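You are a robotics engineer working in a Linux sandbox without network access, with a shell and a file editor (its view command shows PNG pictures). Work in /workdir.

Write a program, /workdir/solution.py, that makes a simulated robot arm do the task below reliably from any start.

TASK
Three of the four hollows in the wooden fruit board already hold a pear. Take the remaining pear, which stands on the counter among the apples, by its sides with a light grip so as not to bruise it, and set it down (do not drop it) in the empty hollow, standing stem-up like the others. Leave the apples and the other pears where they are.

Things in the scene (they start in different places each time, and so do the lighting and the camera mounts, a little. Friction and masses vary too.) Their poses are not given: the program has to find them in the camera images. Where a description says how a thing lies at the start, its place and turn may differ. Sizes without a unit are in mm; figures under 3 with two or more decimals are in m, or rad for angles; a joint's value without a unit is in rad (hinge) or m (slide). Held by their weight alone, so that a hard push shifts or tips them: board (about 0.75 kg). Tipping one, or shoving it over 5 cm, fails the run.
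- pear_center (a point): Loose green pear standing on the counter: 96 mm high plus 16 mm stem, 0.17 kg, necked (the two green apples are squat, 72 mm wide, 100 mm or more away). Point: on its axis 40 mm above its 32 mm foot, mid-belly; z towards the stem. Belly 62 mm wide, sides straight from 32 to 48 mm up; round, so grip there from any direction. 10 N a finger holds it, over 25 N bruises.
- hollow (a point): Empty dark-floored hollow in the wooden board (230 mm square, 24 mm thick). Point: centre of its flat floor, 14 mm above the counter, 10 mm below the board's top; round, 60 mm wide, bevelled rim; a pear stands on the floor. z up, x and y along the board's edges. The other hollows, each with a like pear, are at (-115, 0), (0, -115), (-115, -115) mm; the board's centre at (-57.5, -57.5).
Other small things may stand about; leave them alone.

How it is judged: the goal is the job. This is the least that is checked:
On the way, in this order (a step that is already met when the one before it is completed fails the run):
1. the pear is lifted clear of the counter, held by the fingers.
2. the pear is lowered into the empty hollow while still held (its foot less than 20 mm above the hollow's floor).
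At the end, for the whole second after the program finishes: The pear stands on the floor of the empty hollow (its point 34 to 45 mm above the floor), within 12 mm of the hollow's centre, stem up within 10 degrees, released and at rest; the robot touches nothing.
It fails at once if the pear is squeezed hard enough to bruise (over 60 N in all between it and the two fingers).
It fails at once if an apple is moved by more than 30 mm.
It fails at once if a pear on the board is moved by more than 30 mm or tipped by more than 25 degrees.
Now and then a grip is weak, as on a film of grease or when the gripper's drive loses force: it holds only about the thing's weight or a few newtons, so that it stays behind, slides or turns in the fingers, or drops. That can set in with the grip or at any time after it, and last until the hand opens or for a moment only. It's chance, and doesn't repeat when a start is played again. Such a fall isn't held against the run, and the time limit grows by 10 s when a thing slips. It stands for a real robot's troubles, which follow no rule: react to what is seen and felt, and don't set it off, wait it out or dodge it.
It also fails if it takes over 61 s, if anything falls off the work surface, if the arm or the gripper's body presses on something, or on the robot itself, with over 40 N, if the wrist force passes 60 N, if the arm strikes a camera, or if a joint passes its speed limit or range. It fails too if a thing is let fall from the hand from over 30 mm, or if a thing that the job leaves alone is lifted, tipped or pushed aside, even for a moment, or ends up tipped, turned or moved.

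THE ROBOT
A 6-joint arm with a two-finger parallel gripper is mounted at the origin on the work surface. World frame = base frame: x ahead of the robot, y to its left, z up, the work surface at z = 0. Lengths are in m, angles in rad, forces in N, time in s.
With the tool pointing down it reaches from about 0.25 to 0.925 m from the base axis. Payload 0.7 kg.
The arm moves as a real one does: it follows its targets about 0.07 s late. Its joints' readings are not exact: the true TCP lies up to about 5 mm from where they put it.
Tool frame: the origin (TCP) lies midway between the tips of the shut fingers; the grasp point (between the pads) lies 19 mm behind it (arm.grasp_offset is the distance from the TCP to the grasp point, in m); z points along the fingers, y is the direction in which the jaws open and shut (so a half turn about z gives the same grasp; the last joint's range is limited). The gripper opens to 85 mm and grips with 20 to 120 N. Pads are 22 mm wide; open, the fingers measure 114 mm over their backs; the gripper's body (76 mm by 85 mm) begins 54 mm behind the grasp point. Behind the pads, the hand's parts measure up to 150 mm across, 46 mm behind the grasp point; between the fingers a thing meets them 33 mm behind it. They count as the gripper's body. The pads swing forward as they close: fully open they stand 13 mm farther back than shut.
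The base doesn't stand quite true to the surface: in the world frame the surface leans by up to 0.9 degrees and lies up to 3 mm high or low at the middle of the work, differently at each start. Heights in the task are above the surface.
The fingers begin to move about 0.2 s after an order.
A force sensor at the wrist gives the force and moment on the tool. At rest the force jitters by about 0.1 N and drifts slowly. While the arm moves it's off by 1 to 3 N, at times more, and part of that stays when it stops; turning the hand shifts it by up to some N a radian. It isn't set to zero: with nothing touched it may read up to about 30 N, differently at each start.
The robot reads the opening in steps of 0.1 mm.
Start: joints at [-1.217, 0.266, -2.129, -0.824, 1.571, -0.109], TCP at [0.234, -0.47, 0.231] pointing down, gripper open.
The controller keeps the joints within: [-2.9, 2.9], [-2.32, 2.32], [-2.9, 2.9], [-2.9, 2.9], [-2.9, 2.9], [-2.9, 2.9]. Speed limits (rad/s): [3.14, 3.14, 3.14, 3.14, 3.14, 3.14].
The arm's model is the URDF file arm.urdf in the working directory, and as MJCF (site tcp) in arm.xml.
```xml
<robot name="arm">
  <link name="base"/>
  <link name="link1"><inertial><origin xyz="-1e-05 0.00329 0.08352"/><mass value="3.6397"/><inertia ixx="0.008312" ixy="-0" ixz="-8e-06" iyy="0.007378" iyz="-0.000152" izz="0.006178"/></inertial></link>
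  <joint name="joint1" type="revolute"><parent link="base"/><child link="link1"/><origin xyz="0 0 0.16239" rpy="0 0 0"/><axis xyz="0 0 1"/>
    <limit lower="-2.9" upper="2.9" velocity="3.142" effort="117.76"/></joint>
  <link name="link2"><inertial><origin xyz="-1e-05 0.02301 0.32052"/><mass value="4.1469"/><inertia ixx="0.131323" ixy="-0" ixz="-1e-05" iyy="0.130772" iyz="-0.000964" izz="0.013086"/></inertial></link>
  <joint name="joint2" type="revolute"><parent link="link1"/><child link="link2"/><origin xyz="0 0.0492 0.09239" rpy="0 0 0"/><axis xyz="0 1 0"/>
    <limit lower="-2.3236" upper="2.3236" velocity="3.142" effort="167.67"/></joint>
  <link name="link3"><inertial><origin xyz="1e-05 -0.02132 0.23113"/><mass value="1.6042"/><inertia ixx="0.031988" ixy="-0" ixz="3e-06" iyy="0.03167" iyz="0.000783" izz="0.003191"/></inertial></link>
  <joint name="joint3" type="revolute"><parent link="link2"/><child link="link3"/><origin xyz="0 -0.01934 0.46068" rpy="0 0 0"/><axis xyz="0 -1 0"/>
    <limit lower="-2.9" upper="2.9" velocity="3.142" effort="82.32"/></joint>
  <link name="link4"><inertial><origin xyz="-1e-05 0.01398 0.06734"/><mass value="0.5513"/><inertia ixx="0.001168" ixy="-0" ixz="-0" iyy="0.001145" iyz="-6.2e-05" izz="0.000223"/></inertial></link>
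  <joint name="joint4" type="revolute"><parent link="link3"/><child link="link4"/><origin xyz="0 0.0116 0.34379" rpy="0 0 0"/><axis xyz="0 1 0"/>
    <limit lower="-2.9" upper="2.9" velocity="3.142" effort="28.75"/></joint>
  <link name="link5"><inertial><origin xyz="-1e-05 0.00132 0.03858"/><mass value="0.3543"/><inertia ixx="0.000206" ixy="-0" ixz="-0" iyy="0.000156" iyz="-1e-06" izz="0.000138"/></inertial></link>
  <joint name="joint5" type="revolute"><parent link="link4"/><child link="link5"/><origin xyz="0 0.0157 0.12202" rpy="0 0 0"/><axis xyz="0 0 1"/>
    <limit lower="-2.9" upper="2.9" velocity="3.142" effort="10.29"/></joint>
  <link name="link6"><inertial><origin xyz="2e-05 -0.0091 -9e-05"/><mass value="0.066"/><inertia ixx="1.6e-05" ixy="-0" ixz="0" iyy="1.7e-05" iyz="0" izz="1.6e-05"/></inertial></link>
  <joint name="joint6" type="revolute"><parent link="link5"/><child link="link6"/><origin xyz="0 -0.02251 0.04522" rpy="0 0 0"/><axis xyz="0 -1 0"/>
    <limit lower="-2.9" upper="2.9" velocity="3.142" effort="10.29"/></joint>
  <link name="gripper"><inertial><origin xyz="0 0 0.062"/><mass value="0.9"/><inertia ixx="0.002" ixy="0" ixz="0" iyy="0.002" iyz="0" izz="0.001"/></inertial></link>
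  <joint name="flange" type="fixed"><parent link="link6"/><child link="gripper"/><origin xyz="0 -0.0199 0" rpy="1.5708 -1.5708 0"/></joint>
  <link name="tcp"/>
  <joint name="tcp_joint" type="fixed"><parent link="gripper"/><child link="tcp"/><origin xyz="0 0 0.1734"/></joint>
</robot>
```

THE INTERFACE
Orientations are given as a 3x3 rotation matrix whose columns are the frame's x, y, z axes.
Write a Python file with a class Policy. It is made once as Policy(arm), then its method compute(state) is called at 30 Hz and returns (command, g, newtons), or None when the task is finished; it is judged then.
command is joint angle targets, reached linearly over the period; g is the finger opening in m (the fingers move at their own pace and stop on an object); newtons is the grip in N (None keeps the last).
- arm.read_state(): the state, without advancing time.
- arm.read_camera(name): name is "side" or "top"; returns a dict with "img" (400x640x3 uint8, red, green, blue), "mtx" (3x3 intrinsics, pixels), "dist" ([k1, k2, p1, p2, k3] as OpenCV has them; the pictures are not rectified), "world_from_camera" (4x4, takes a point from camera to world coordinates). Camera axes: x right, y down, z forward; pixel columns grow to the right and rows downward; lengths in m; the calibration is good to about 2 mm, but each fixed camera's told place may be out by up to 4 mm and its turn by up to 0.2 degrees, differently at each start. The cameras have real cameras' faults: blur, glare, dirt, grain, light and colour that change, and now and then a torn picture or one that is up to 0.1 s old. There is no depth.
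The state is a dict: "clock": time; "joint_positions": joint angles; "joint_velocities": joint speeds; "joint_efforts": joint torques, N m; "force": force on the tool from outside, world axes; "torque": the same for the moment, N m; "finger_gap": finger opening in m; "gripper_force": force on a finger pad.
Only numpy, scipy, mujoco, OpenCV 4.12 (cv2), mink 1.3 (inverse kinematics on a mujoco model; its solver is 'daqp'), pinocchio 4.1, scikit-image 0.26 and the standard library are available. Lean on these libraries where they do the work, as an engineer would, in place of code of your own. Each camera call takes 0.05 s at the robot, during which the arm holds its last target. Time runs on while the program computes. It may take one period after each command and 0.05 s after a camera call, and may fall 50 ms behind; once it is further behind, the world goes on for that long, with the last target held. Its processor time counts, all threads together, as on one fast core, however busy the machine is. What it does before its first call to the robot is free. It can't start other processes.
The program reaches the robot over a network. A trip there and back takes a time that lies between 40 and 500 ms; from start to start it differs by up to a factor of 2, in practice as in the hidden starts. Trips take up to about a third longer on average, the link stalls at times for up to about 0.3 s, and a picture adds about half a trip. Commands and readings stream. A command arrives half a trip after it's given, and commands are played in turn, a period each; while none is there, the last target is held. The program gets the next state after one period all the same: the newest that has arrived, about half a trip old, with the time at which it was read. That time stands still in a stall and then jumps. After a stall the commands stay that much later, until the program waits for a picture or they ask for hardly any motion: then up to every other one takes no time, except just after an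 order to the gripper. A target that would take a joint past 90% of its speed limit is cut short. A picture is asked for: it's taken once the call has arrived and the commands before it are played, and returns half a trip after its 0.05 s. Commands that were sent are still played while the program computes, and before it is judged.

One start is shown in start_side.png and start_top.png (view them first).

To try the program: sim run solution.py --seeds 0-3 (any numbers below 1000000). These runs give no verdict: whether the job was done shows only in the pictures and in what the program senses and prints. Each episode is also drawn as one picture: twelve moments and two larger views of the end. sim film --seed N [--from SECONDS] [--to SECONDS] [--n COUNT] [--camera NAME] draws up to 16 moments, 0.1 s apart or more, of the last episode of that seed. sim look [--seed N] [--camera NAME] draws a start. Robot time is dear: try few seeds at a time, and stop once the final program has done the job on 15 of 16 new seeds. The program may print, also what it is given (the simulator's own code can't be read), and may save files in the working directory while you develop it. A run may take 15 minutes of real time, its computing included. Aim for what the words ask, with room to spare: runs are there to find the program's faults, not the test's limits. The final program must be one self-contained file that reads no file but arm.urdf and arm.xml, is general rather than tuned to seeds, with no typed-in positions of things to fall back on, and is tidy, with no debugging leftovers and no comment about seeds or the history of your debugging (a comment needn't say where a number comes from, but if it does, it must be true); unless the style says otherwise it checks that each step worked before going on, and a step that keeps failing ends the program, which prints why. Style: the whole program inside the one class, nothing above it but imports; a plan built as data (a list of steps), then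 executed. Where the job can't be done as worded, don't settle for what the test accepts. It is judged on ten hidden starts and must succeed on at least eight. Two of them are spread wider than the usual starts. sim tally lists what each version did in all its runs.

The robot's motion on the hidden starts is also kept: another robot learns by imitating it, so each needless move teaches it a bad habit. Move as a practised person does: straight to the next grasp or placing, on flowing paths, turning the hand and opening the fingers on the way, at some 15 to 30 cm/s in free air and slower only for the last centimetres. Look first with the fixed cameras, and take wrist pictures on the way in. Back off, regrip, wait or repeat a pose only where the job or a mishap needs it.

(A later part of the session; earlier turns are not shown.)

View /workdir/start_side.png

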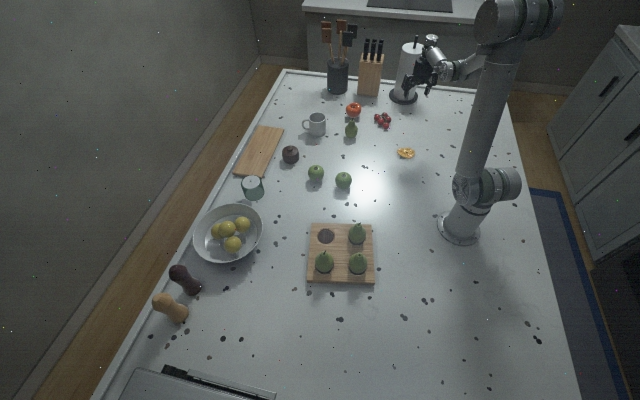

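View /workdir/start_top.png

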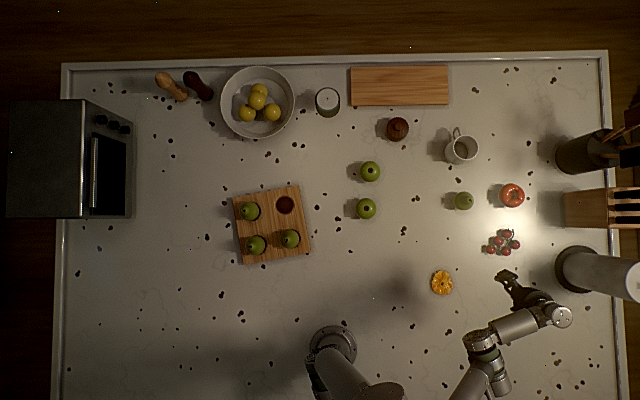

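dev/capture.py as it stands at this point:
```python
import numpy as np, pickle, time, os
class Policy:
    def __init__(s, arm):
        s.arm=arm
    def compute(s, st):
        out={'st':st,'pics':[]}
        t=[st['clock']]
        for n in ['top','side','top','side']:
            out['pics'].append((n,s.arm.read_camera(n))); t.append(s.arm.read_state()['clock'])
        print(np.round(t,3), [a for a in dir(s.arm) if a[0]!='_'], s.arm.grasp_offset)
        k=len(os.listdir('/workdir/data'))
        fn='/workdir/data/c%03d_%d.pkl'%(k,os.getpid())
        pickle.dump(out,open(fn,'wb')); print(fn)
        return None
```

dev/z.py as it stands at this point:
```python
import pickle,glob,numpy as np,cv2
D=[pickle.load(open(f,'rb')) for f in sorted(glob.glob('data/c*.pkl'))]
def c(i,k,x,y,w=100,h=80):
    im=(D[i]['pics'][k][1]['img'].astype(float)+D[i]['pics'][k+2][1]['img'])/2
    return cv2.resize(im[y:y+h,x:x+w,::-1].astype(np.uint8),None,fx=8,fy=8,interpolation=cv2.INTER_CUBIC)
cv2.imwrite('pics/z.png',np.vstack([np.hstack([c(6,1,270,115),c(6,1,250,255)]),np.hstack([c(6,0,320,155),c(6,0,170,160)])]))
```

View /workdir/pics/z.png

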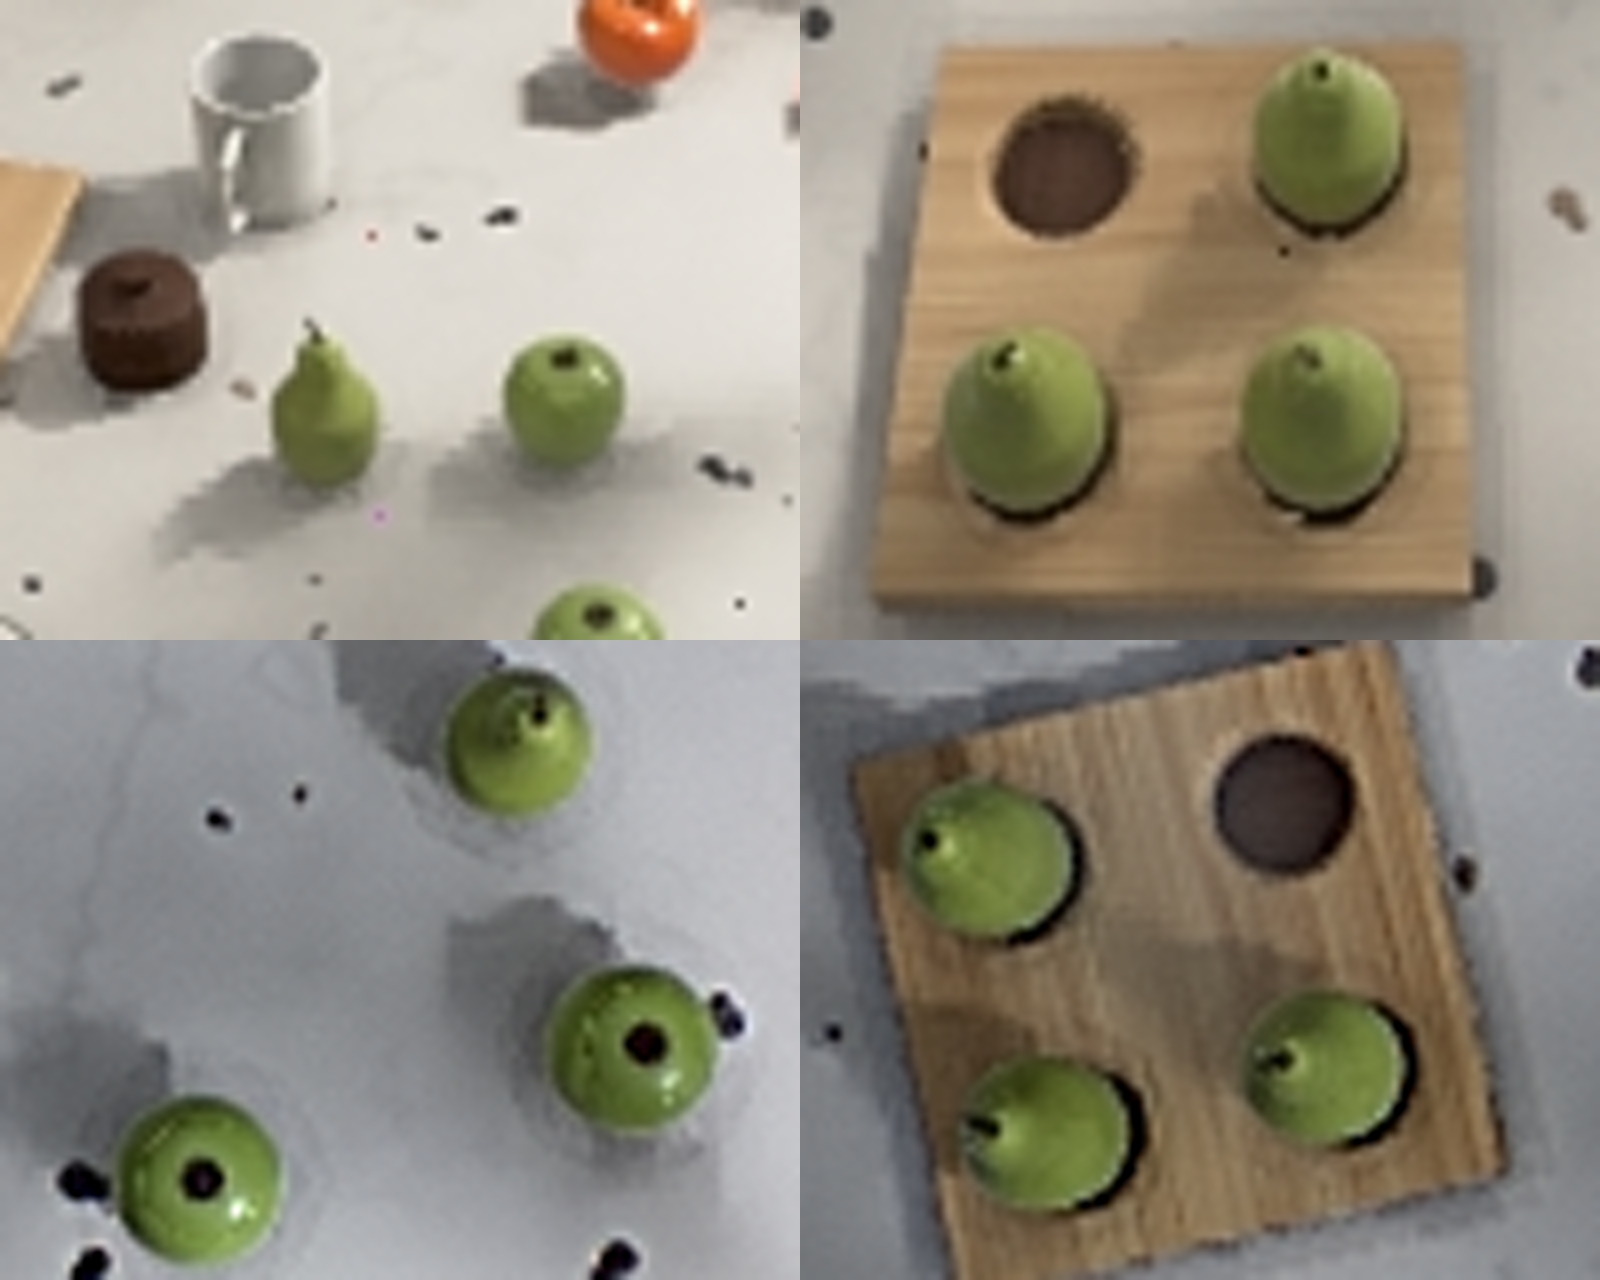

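```bash
cd /workdir; sim run dev/capture.py --seeds 8-23 | grep -c ran; cat > dev/g.py <<'E'
import pickle,glob,numpy as np,cv2
D=[pickle.load(open(f,'rb')) for f in sorted(glob.glob('data/c*.pkl'))]
def proj(p,P):
    T=np.linalg.inv(p['world_from_camera'])
    return cv2.projectPoints(P,cv2.Rodrigues(T[:3,:3])[0],T[:3,3],p['mtx'],p['dist'])[0][:,0]
def feat(p):
    im=p['img'].astype(np.float32)
    g=np.stack(np.meshgrid(np.linspace(.2,.7,30),np.linspace(-.5,.5,50),[0.]),-1).reshape(-1,3)
    uv=proj(p,g).round().astype(int)
    s=im[uv[:,1],uv[:,0]]
    w=np.median(s/s.mean(1,keepdims=True),0)*np.median(s.mean(1))
    im=cv2.GaussianBlur(im/w.astype(np.float32),(0,0),.7)
    R,G,B=im.transpose(2,0,1)
    s=im.mean(2)+.08
    return im,(G-R)/s,(G-B)/s
rows=[]
for d in D:
    r=[]
    for k,sl in((0,np.s_[70:290,170:520]),(1,np.s_[110:330,210:420])):
        im,a,b=feat(d['pics'][k][1])
        g=np.minimum(a+.15*b,b*.5)
        r+= [np.clip(im[sl][...,::-1]*160,0,255),np.repeat(np.clip(g[sl]*800,0,255)[...,None],3,2)]
    rows.append(np.hstack(r))
for k in range(3): cv2.imwrite('pics/g%d.png'%k,np.vstack(rows[8*k:8*k+8]))
E
python dev/g.py
```

View /workdir/pics/g0.png

View /workdir/pics/g1.png

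View /workdir/pics/g2.png

```text
16
/workdir/dev/g.py:11: RuntimeWarning: invalid value encountered in divide
  w=np.median(s/s.mean(1,keepdims=True),0)*np.median(s.mean(1))
[ WARN:0@0.552] global loadsave.cpp:1063 imwrite_ Unsupported depth image for selected encoder is fallbacked to CV_8U.
```

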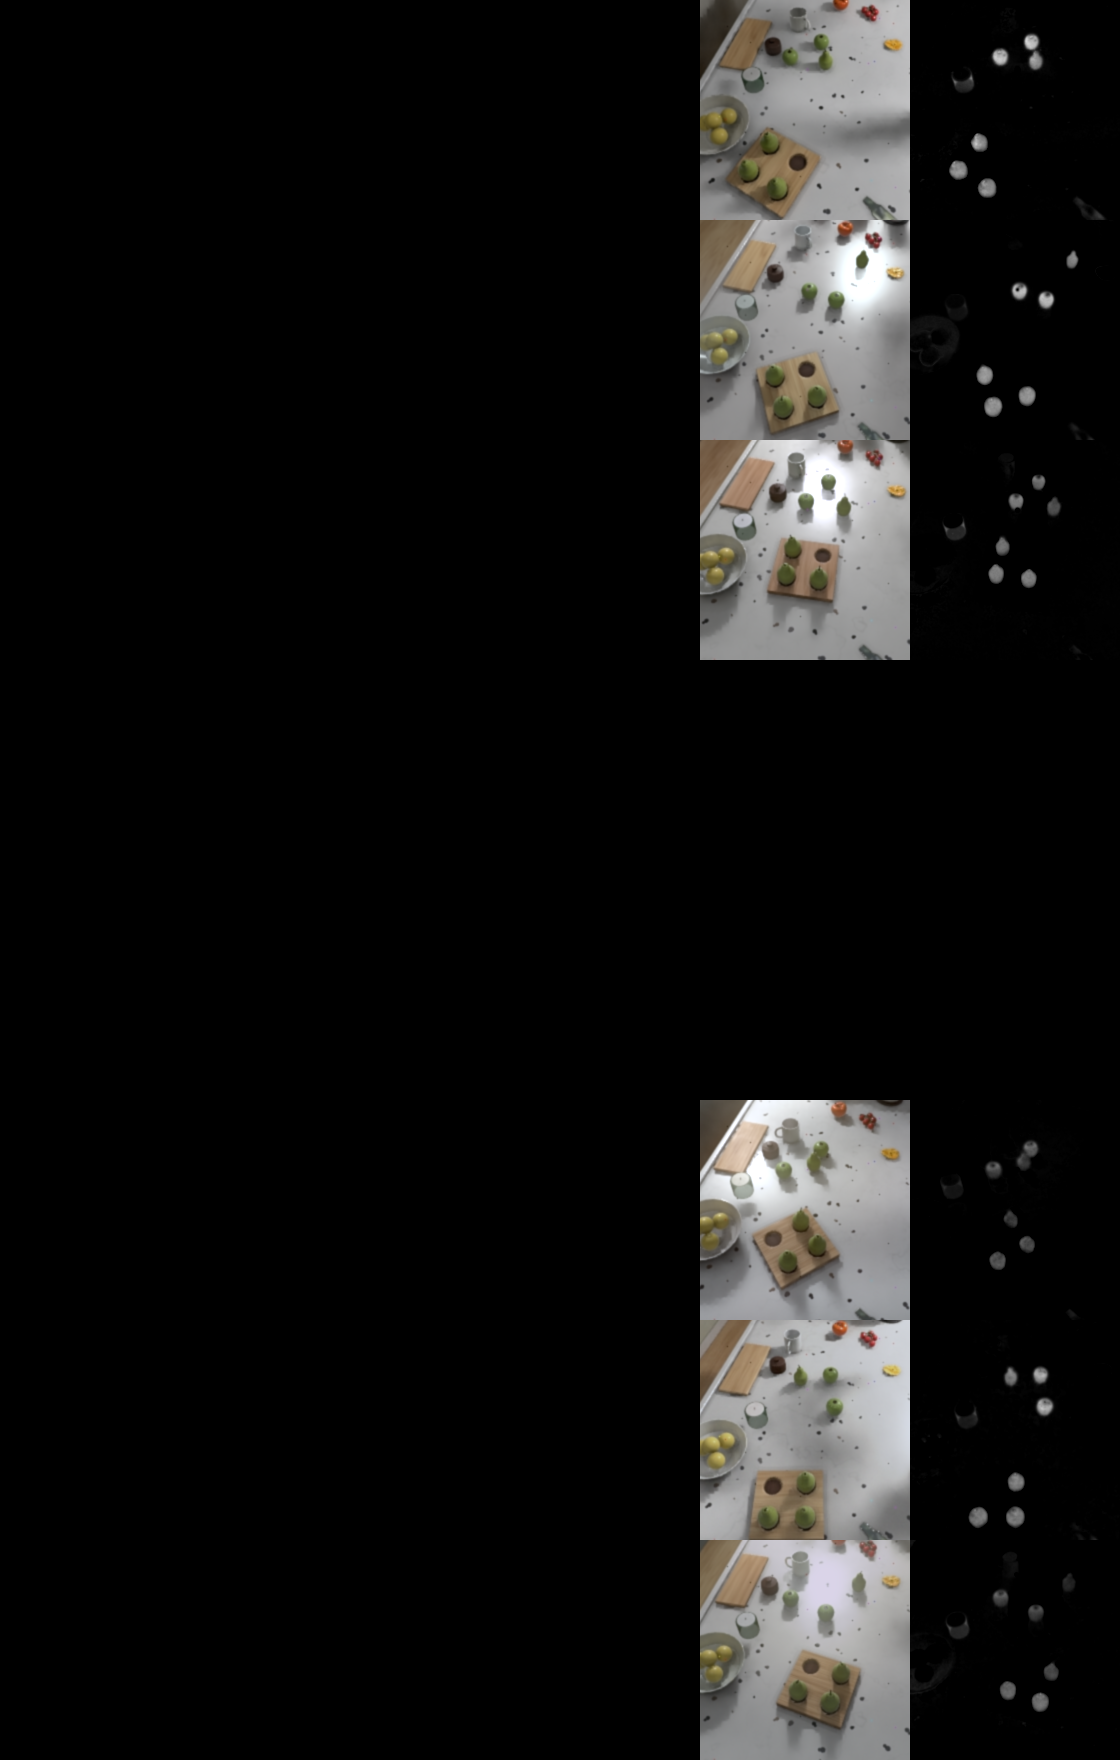

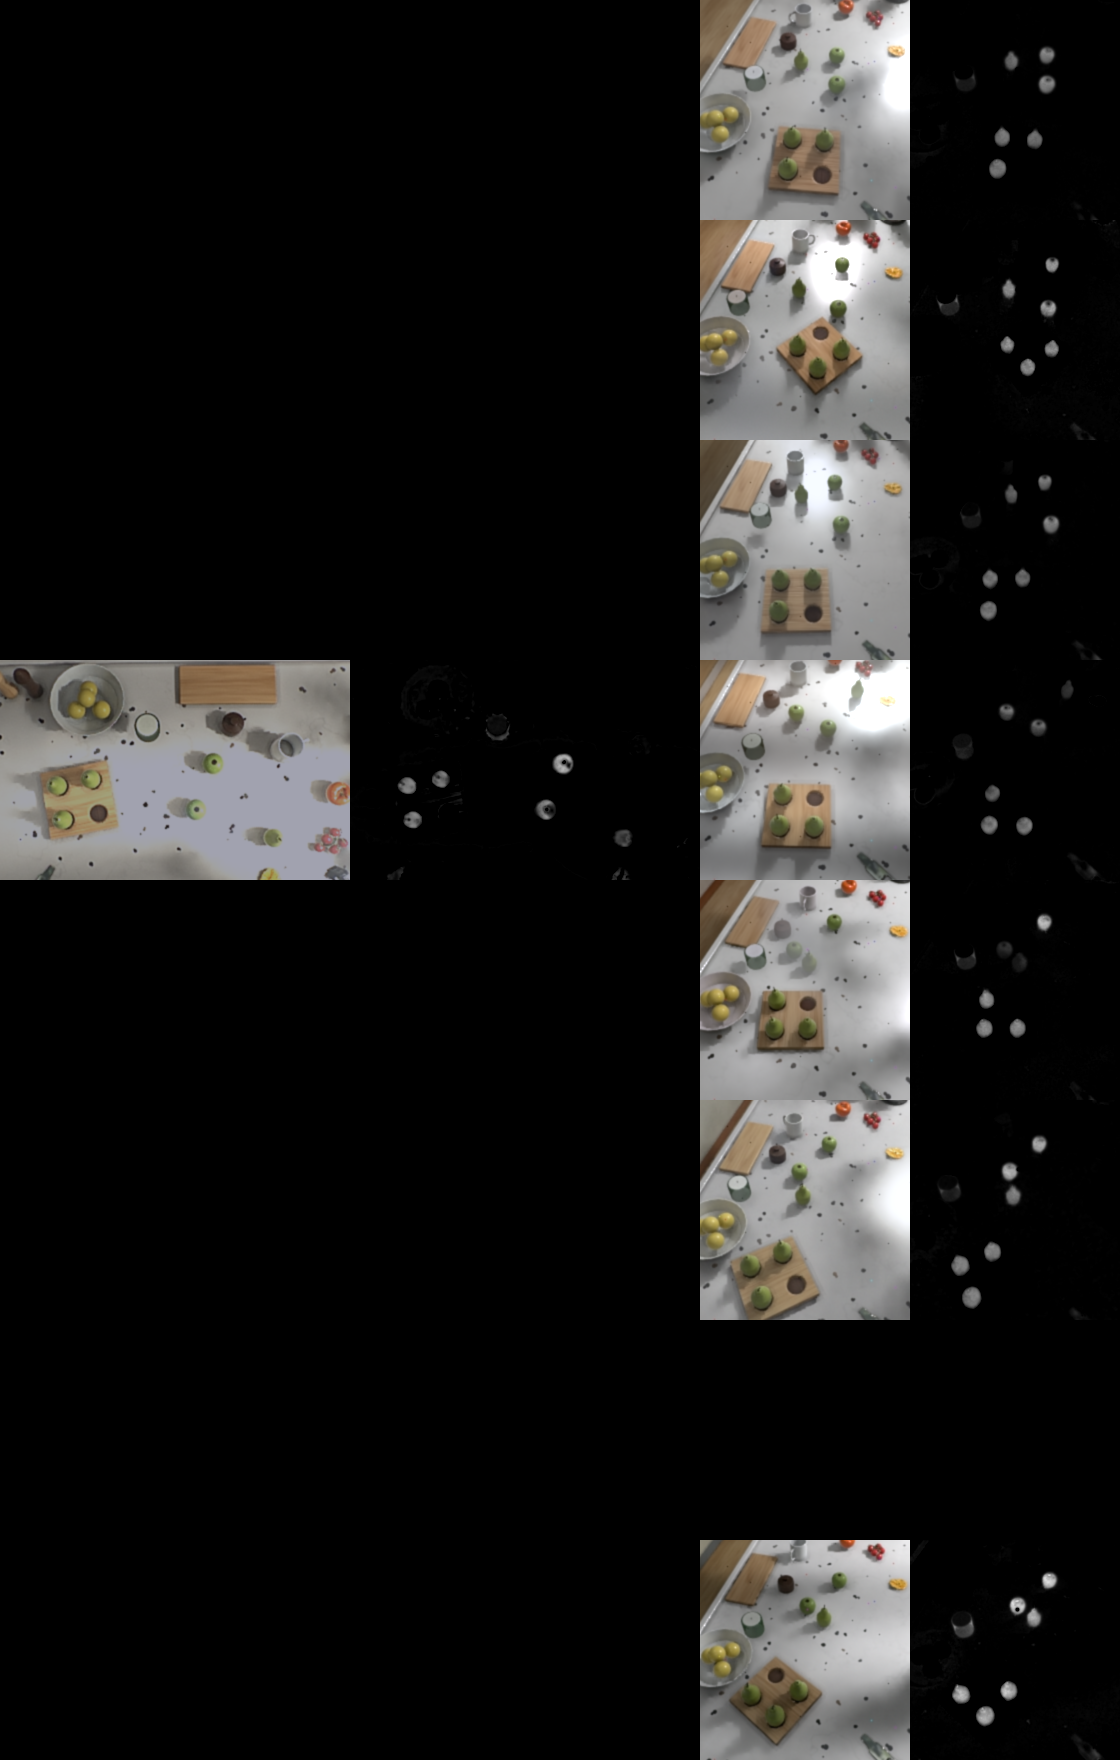

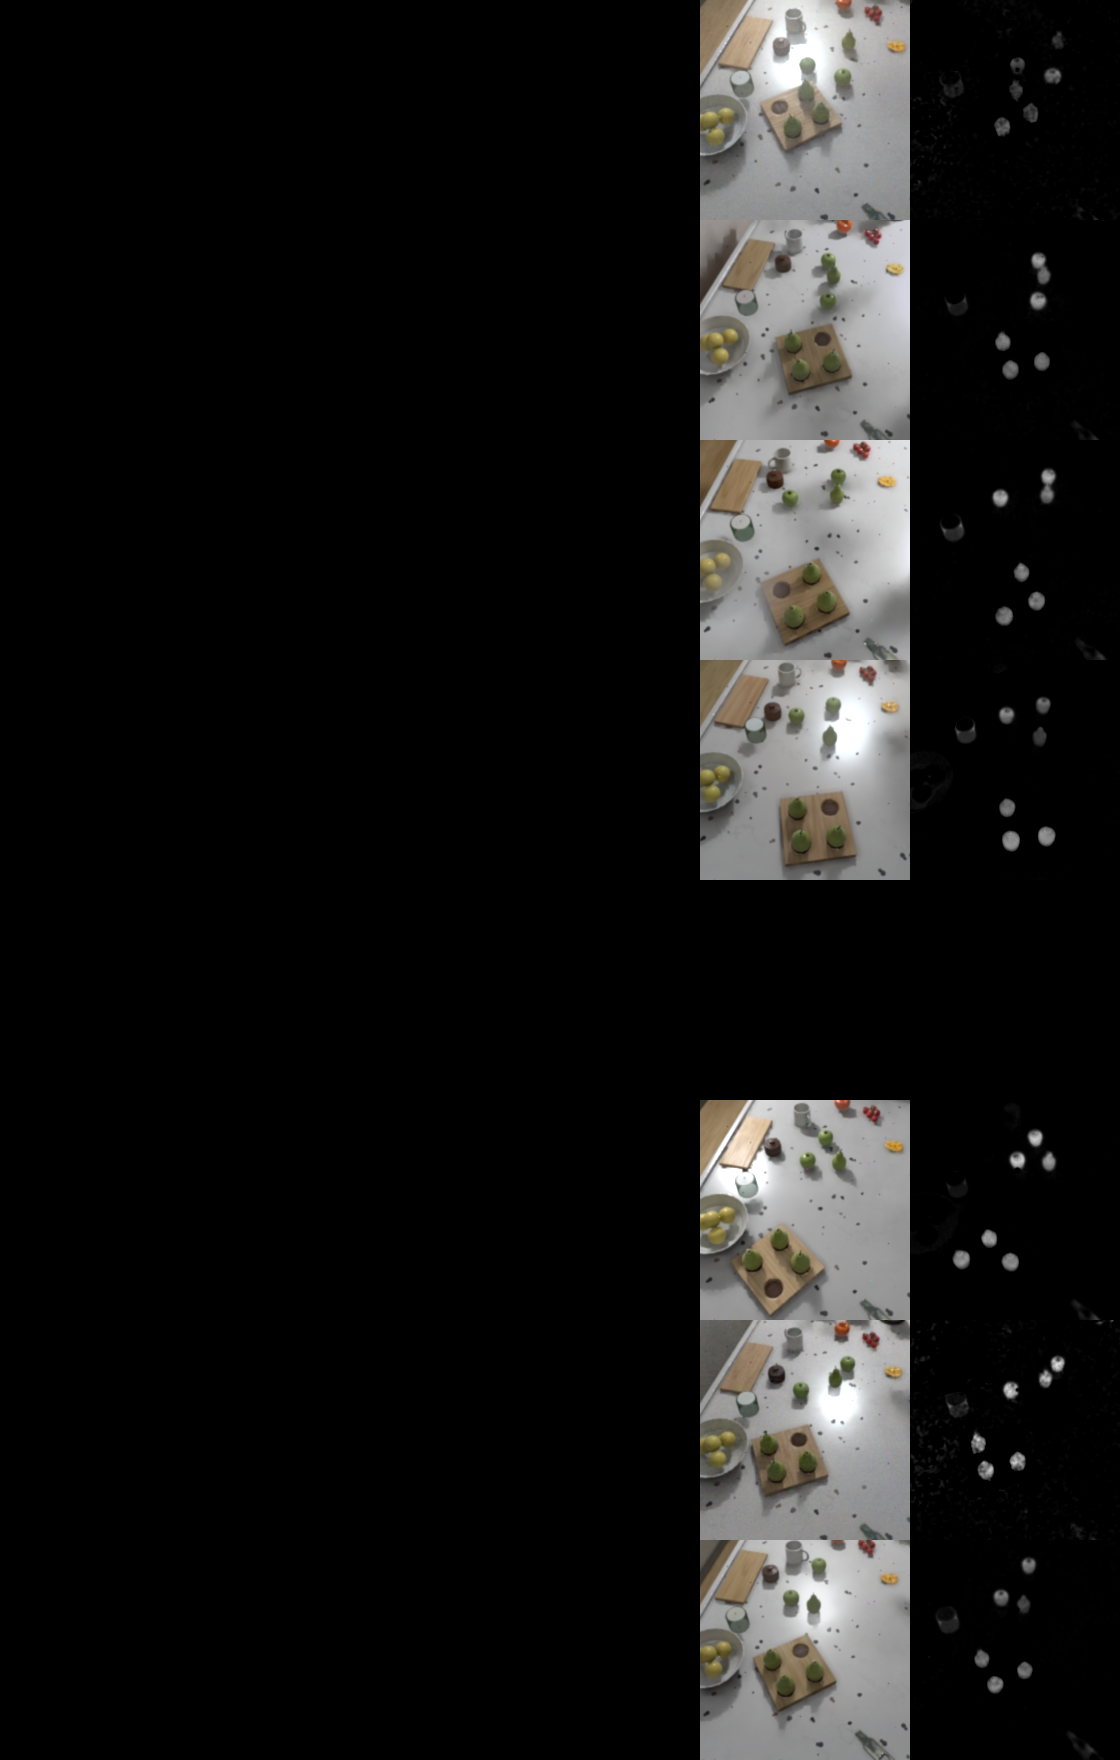

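```bash
cd /workdir; python - <<'E'
s=open('dev/g.py').read()
s=s.replace("    w=np.median","    s=s[(s.max(1)<245)&(s.min(1)>8)]\n    w=np.median")
s=s.replace("(1,np.s_[110:330,210:420])","")
s=s.replace("for k in range(3): cv2.imwrite('pics/g%d.png'%k,np.vstack(rows[8*k:8*k+8]))","cv2.imwrite('pics/g0.png',np.hstack([np.vstack(rows[8*k:8*k+8]) for k in range(3)]).astype(np.uint8))")
open('dev/g.py','w').write(s)
E
python dev/g.py
```

View /workdir/pics/g0.png

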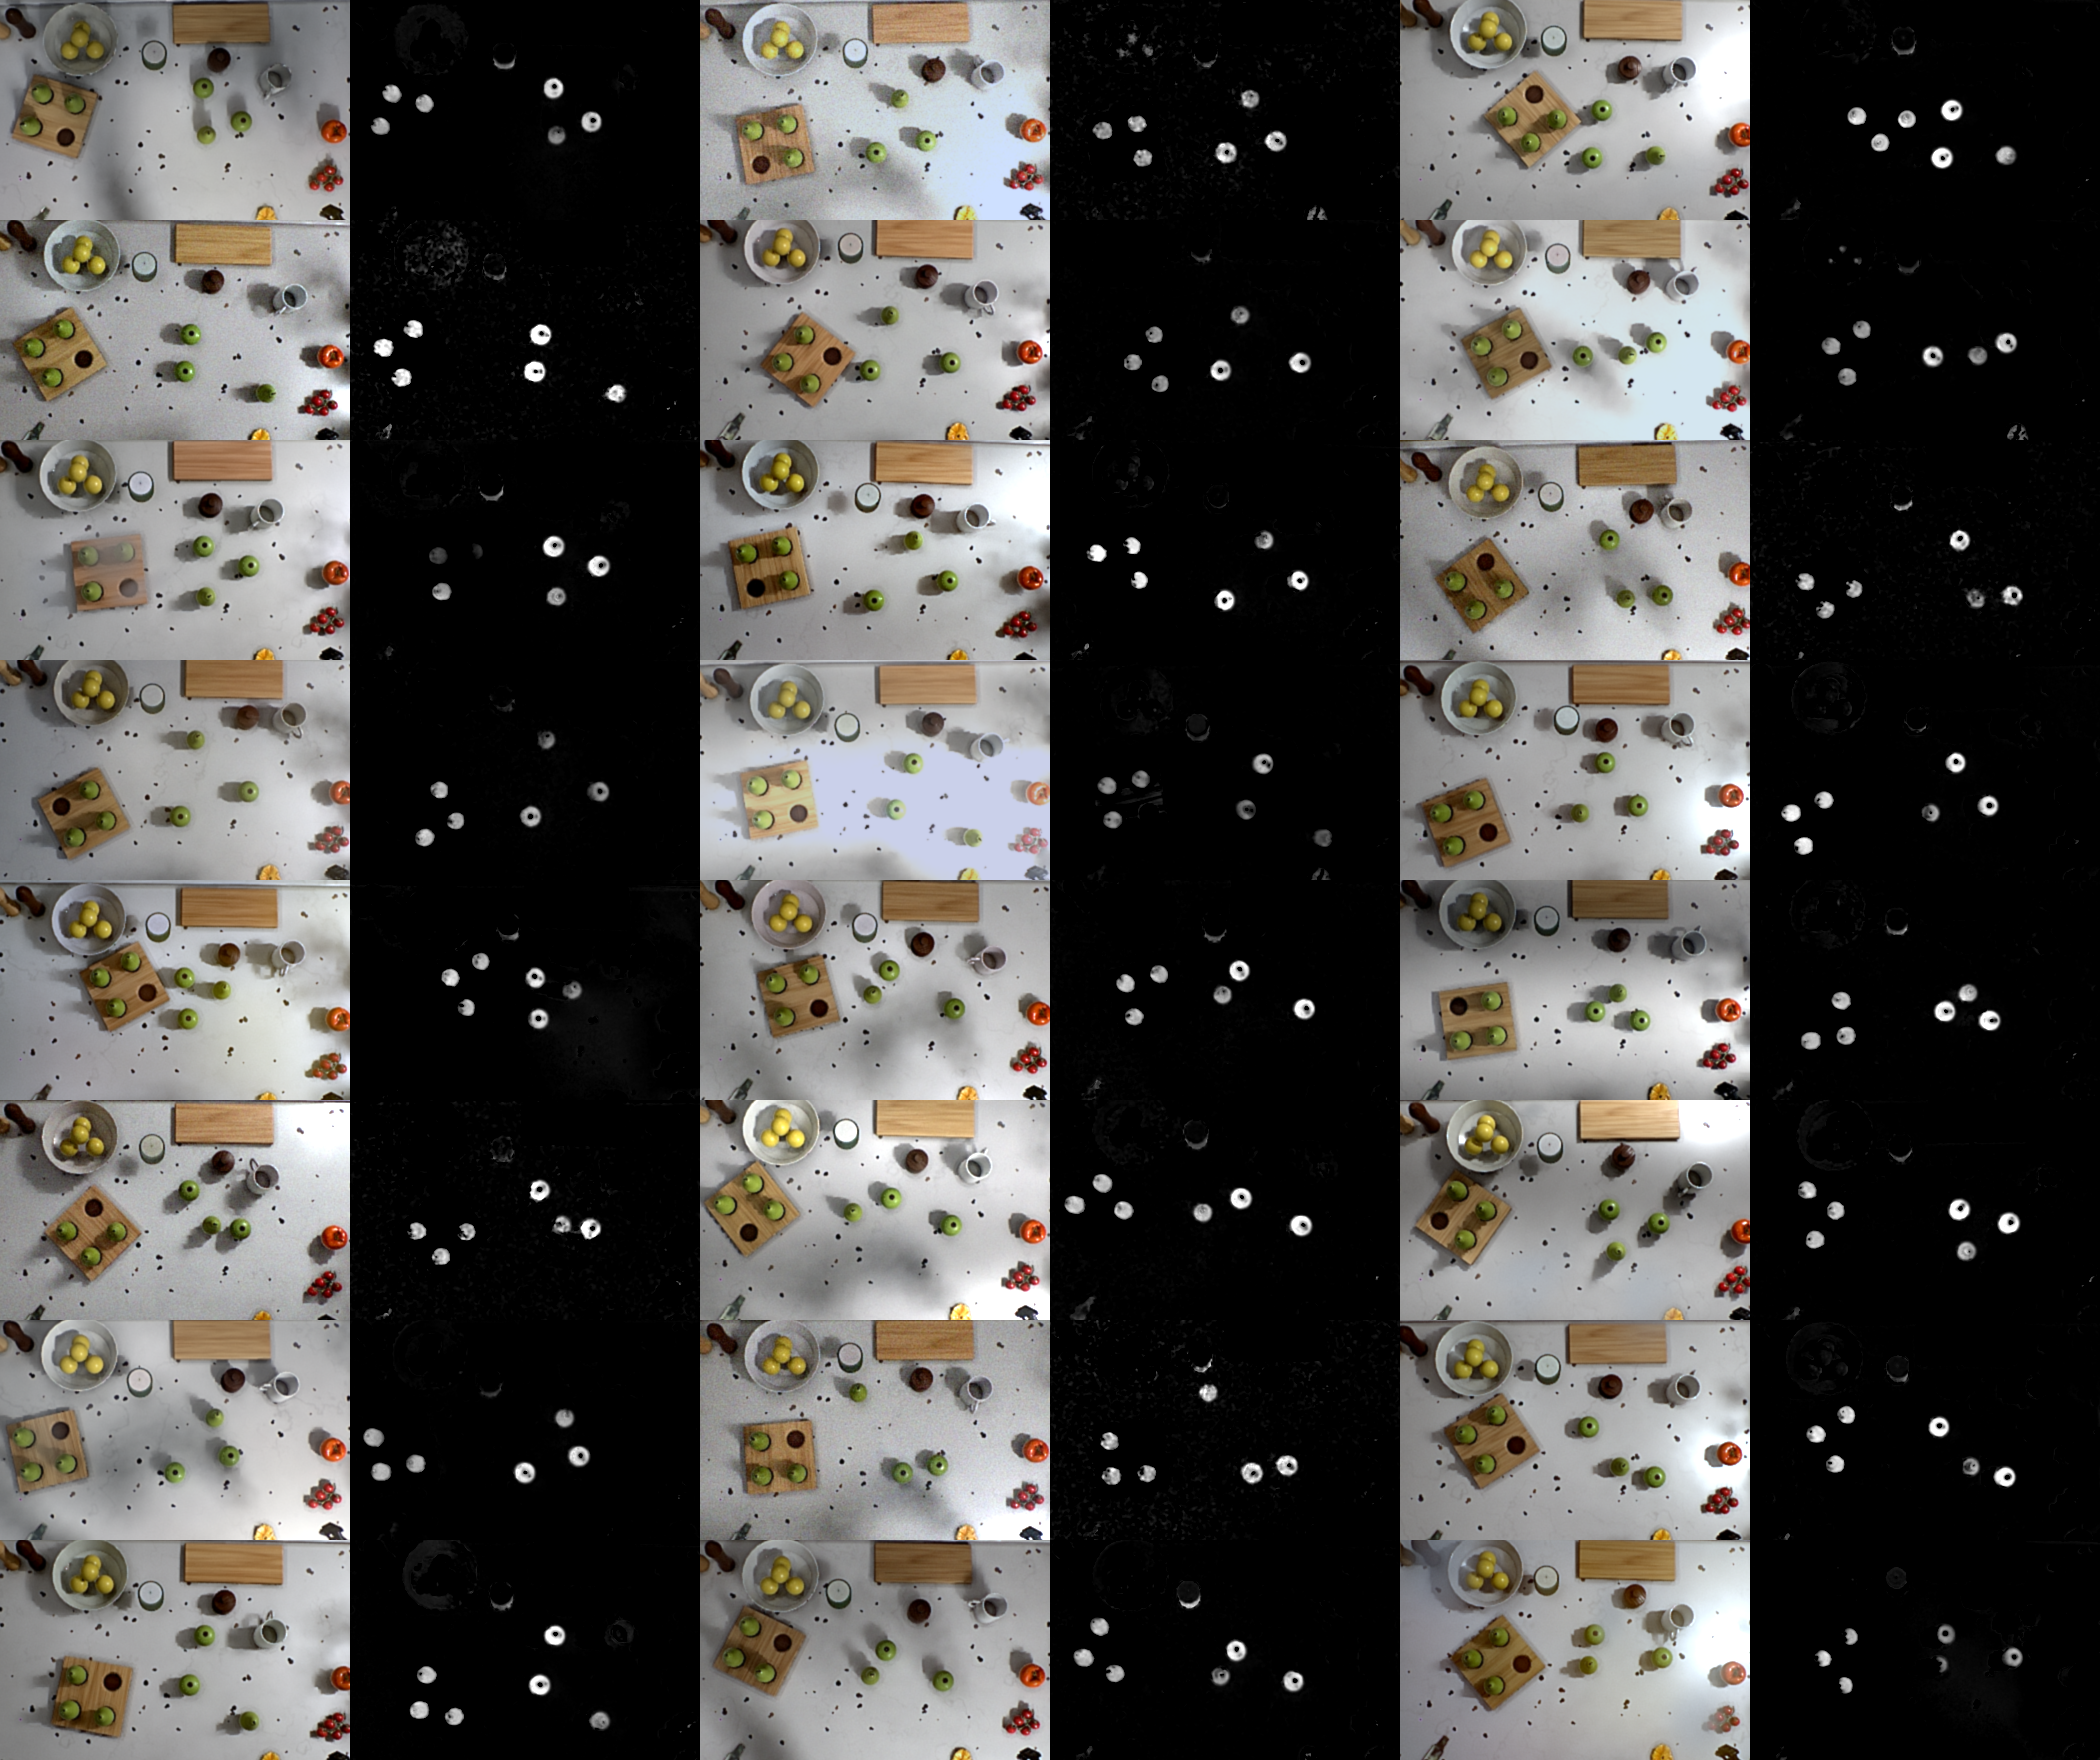

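```bash
cd /workdir; cat > dev/t.py <<'E'
import pickle,glob,numpy as np,cv2
D=[pickle.load(open(f,'rb')) for f in sorted(glob.glob('data/c*.pkl'))]
r=[]
for i,d in enumerate(D):
  for k in (0,1):
    a,b=[cv2.GaussianBlur(d['pics'][j][1]['img'].astype(np.float32).mean(2),(0,0),1) for j in (k,k+2)]
    e=np.abs(a-b*a.mean()/b.mean())
    r.append((round(float(np.percentile(e,99.5)),1),i,k,round(float(a.mean()/b.mean()),2),np.abs(d['pics'][k][1]['world_from_camera']-d['pics'][k+2][1]['world_from_camera']).max()))
r.sort(reverse=True);print(r[:12])
cv2.imwrite('pics/t.png',np.vstack([np.hstack([D[i]['pics'][j][1]['img'][...,::-1] for j in (k,k+2)]) for _,i,k,_,_ in r[:3]]))
import mujoco
m=mujoco.MjModel.from_xml_path('arm.xml');d=mujoco.MjData(m);d.qpos[:]=D[0]['st']['joint_positions'];mujoco.mj_forward(m,d)
print(d.xpos.round(3),d.site_xmat.reshape(3,3).round(2))
E
python dev/t.py
```

View /workdir/pics/t.png

```text
[(58.2, 21, 0, 0.98, np.float64(0.0)), (56.1, 11, 1, 1.07, np.float64(0.0)), (35.8, 13, 0, 0.99, np.float64(0.0)), (23.7, 5, 1, 1.0, np.float64(0.0)), (19.3, 4, 0, 1.0, np.float64(0.0)), (17.1, 20, 0, 0.99, np.float64(0.0)), (15.9, 11, 0, 1.0, np.float64(0.0)), (15.3, 13, 1, 0.93, np.float64(0.0)), (15.2, 5, 0, 0.99, np.float64(0.0)), (14.7, 16, 0, 1.0, np.float64(0.0)), (12.9, 8, 0, 1.0, np.float64(0.0)), (11.2, 6, 1, 0.95, np.float64(0.0))]
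[[ 0.     0.     0.   ]
 [ 0.     0.     0.162]
 [ 0.046  0.017  0.255]
 [ 0.07  -0.103  0.699]
 [ 0.162 -0.318  0.447]
 [ 0.219 -0.427  0.447]
 [ 0.234 -0.47   0.424]
 [ 0.234 -0.47   0.404]] [[ 0.45 -0.89 -0.  ]
 [-0.89 -0.45  0.  ]
 [-0.   -0.   -1.  ]]
```

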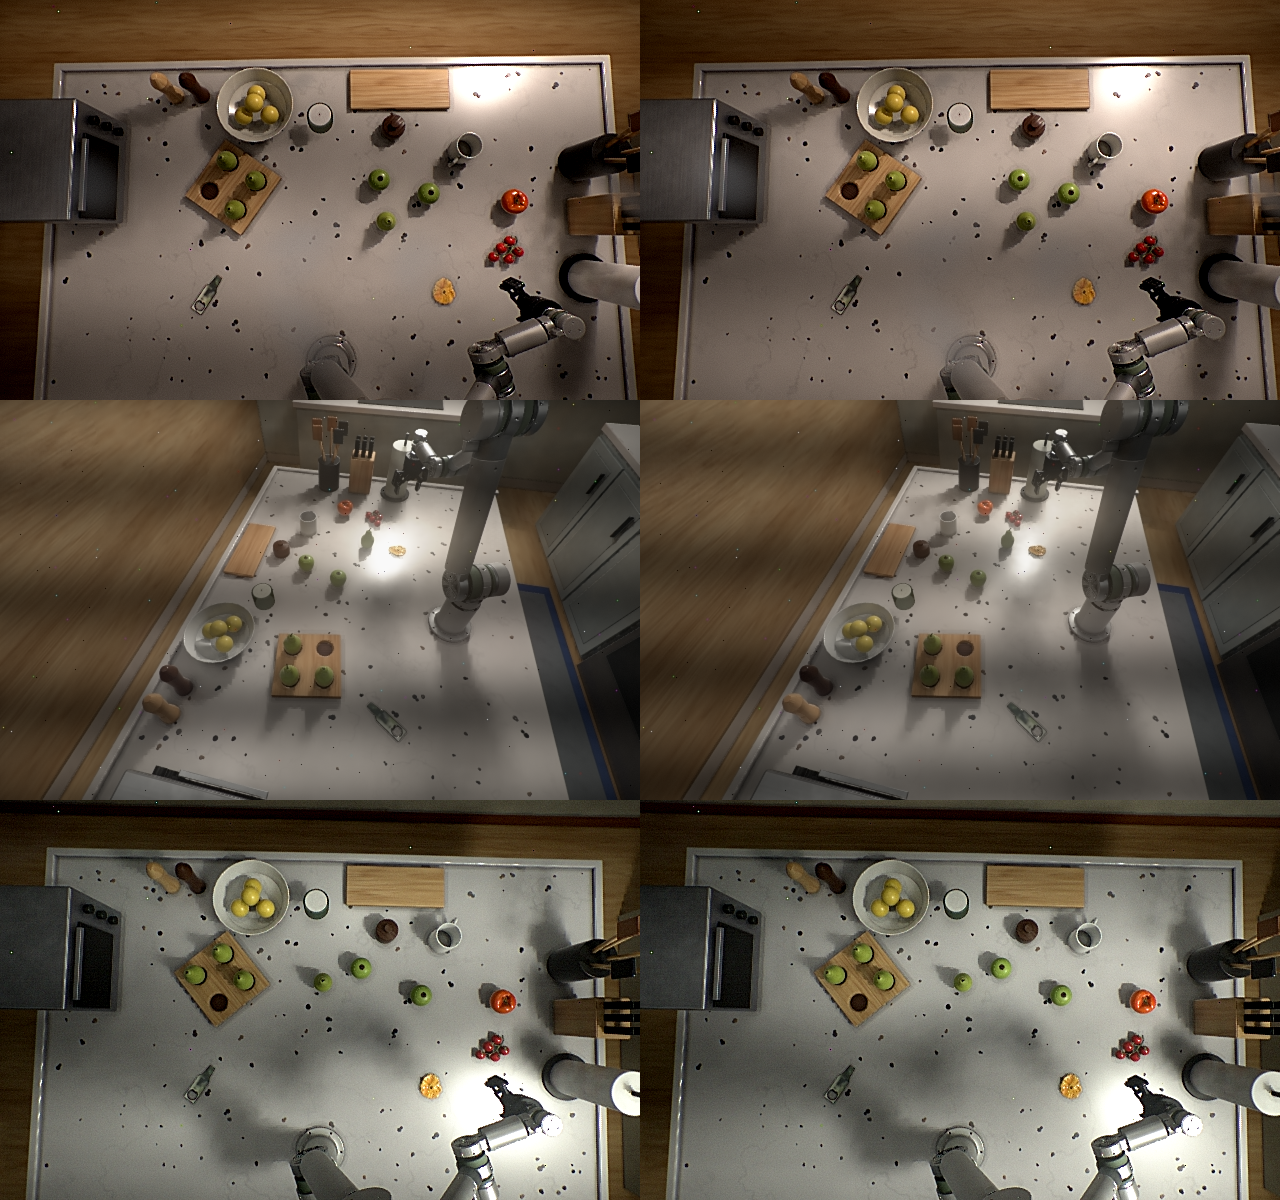

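```bash
cd /workdir; cat > dev/t.py <<'E'
import pickle,glob,numpy as np,cv2
np.set_printoptions(precision=2,suppress=True,linewidth=200)
D=[pickle.load(open(f,'rb')) for f in sorted(glob.glob('data/c*.pkl'))]
for i,d in enumerate(D):
  for k in (0,1):
    a,b=[d['pics'][j][1]['img'][...,1].copy() for j in (k,k+2)]
    def hp(x):
        x=np.log(x.astype(np.float32)+10);return np.clip(128+150*(cv2.GaussianBlur(x,(0,0),.8)-cv2.GaussianBlur(x,(0,0),5)),0,255).astype(np.uint8)
    a,b=hp(a),hp(b)
    p=cv2.goodFeaturesToTrack(a,300,.02,8)
    q,ok,_=cv2.calcOpticalFlowPyrLK(a,b,p,None,winSize=(13,13),maxLevel=2)
    f=(q-p)[:,0];y=p[:,0,1]
    print(i,k,*[np.median(f[(y>=l)&(y<l+70)],0) for l in (50,120,190,260)])
E
python dev/t.py
```

```text
0 0 [ 0. -0.] [0. 0.] [0. 0.] [ 0. -0.]
0 1 [-0.  0.] [-0. -0.] [0.01 0.  ] [0. 0.]
1 0 [-0.01  0.02] [0.01 0.  ] [-0.01 -0.  ] [ 0.01 -0.01]
1 1 [0. 0.] [-0. -0.] [-0. -0.] [ 0. -0.]
2 0 [-0.  0.] [-0. -0.] [-0. -0.] [0. 0.]
2 1 [-0.  0.] [ 0. -0.] [-0.  0.] [ 0. -0.]
3 0 [0.01 0.  ] [ 0.   -0.01] [0.01 0.01] [-0.    0.01]
3 1 [0. 0.] [-0. -0.] [0. 0.] [ 0.01 -0.01]
4 0 [0. 0.] [-0.  0.] [0. 0.] [-0.   -0.01]
4 1 [-0.    0.01] [-0.01  0.01] [ 0.01 -0.01] [-0.03  0.02]
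5 0 [-0.01 -0.  ] [ 0.01 -0.01] [0.   0.02] [ 0.01 -0.01]
5 1 [-0.  0.] [0.01 0.01] [0. 0.] [-0.  0.]
6 0 [0. 0.] [0. 0.] [ 0. -0.] [ 0. -0.]
6 1 [ 0. -0.] [0.01 0.  ] [-0. -0.] [-0. -0.]
7 0 [-0.01 -0.01] [ 0. -0.] [0. 0.] [0. 0.]
7 1 [0. 0.] [-0. -0.] [ 0. -0.] [-0. -0.]
8 0 [ 0.   -0.01] [ 0.03 -0.02] [ 0.01 -0.04] [-0.01  0.01]
8 1 [-0.  0.] [0. 0.] [0. 0.] [ 0. -0.]
9 0 [ 0.   -0.01] [ 0. -0.] [-0.  0.] [0.   0.01]
9 1 [0. 0.] [ 0. -0.] [ 0. -0.] [-0. -0.]
10 0 [-0.  0.] [ 0.   -0.01] [0.   0.01] [0. 0.]
10 1 [ 0. -0.] [-0. -0.] [0. 0.] [ 0. -0.]
11 0 [-0.01 -0.  ] [ 0. -0.] [-0.  0.] [0.01 0.  ]
11 1 [0. 0.] [-0.  0.] [0.   0.01] [ 0.   -0.01]
12 0 [-0.01 -0.  ] [0. 0.] [0. 0.] [ 0.01 -0.  ]
12 1 [ 0. -0.] [-0.  0.] [-0.  0.] [0. 0.]
13 0 [-0.   -0.01] [ 0. -0.] [-0.  0.] [0.01 0.01]
13 1 [-0.  0.] [0.   0.01] [-0.  0.] [0.   0.01]
14 0 [0.04 0.01] [-0.01  0.  ] [0.03 0.01] [0.01 0.02]
14 1 [-0.  0.] [-0.  0.] [-0. -0.] [-0.    0.01]
15 0 [-0.01  0.  ] [0. 0.] [0. 0.] [-0. -0.]
15 1 [-0. -0.] [0. 0.] [ 0. -0.] [-0.  0.]
16 0 [0.   0.01] [-0. -0.] [0. 0.] [-0. -0.]
16 1 [-0.01  0.  ] [-0.    0.02] [0. 0.] [0.02 0.03]
17 0 [ 0.   -0.01] [0. 0.] [ 0.   -0.01] [-0.  0.]
17 1 [0. 0.] [-0. -0.] [-0. -0.] [-0. -0.]
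18 0 [-0.01 -0.01] [-0.01 -0.02] [-0.   -0.01] [0.01 0.01]
18 1 [-0. -0.] [-0.  0.] [-0.  0.] [0. 0.]
19 0 [0. 0.] [0. 0.] [0. 0.] [0. 0.]
19 1 [-0. -0.] [-0. -0.] [0. 0.] [-0.  0.]
20 0 [ 0. -0.] [ 0. -0.] [-0. -0.] [0.01 0.  ]
20 1 [ 0.01 -0.  ] [-0. -0.] [ 0. -0.] [ 0. -0.]
21 0 [-0.    0.01] [0.02 0.01] [ 0. -0.] [-0.01 -0.  ]
21 1 [-0. -0.] [ 0. -0.] [-0. -0.] [0. 0.]
22 0 [-0.01 -0.01] [0. 0.] [-0.  0.] [-0. -0.]
22 1 [-0.01 -0.01] [0.01 0.  ] [ 0.   -0.03] [-0.09 -0.03]
23 0 [0. 0.] [-0. -0.] [-0. -0.] [ 0. -0.]
23 1 [ 0. -0.] [-0. -0.] [-0. -0.] [0. 0.]
```

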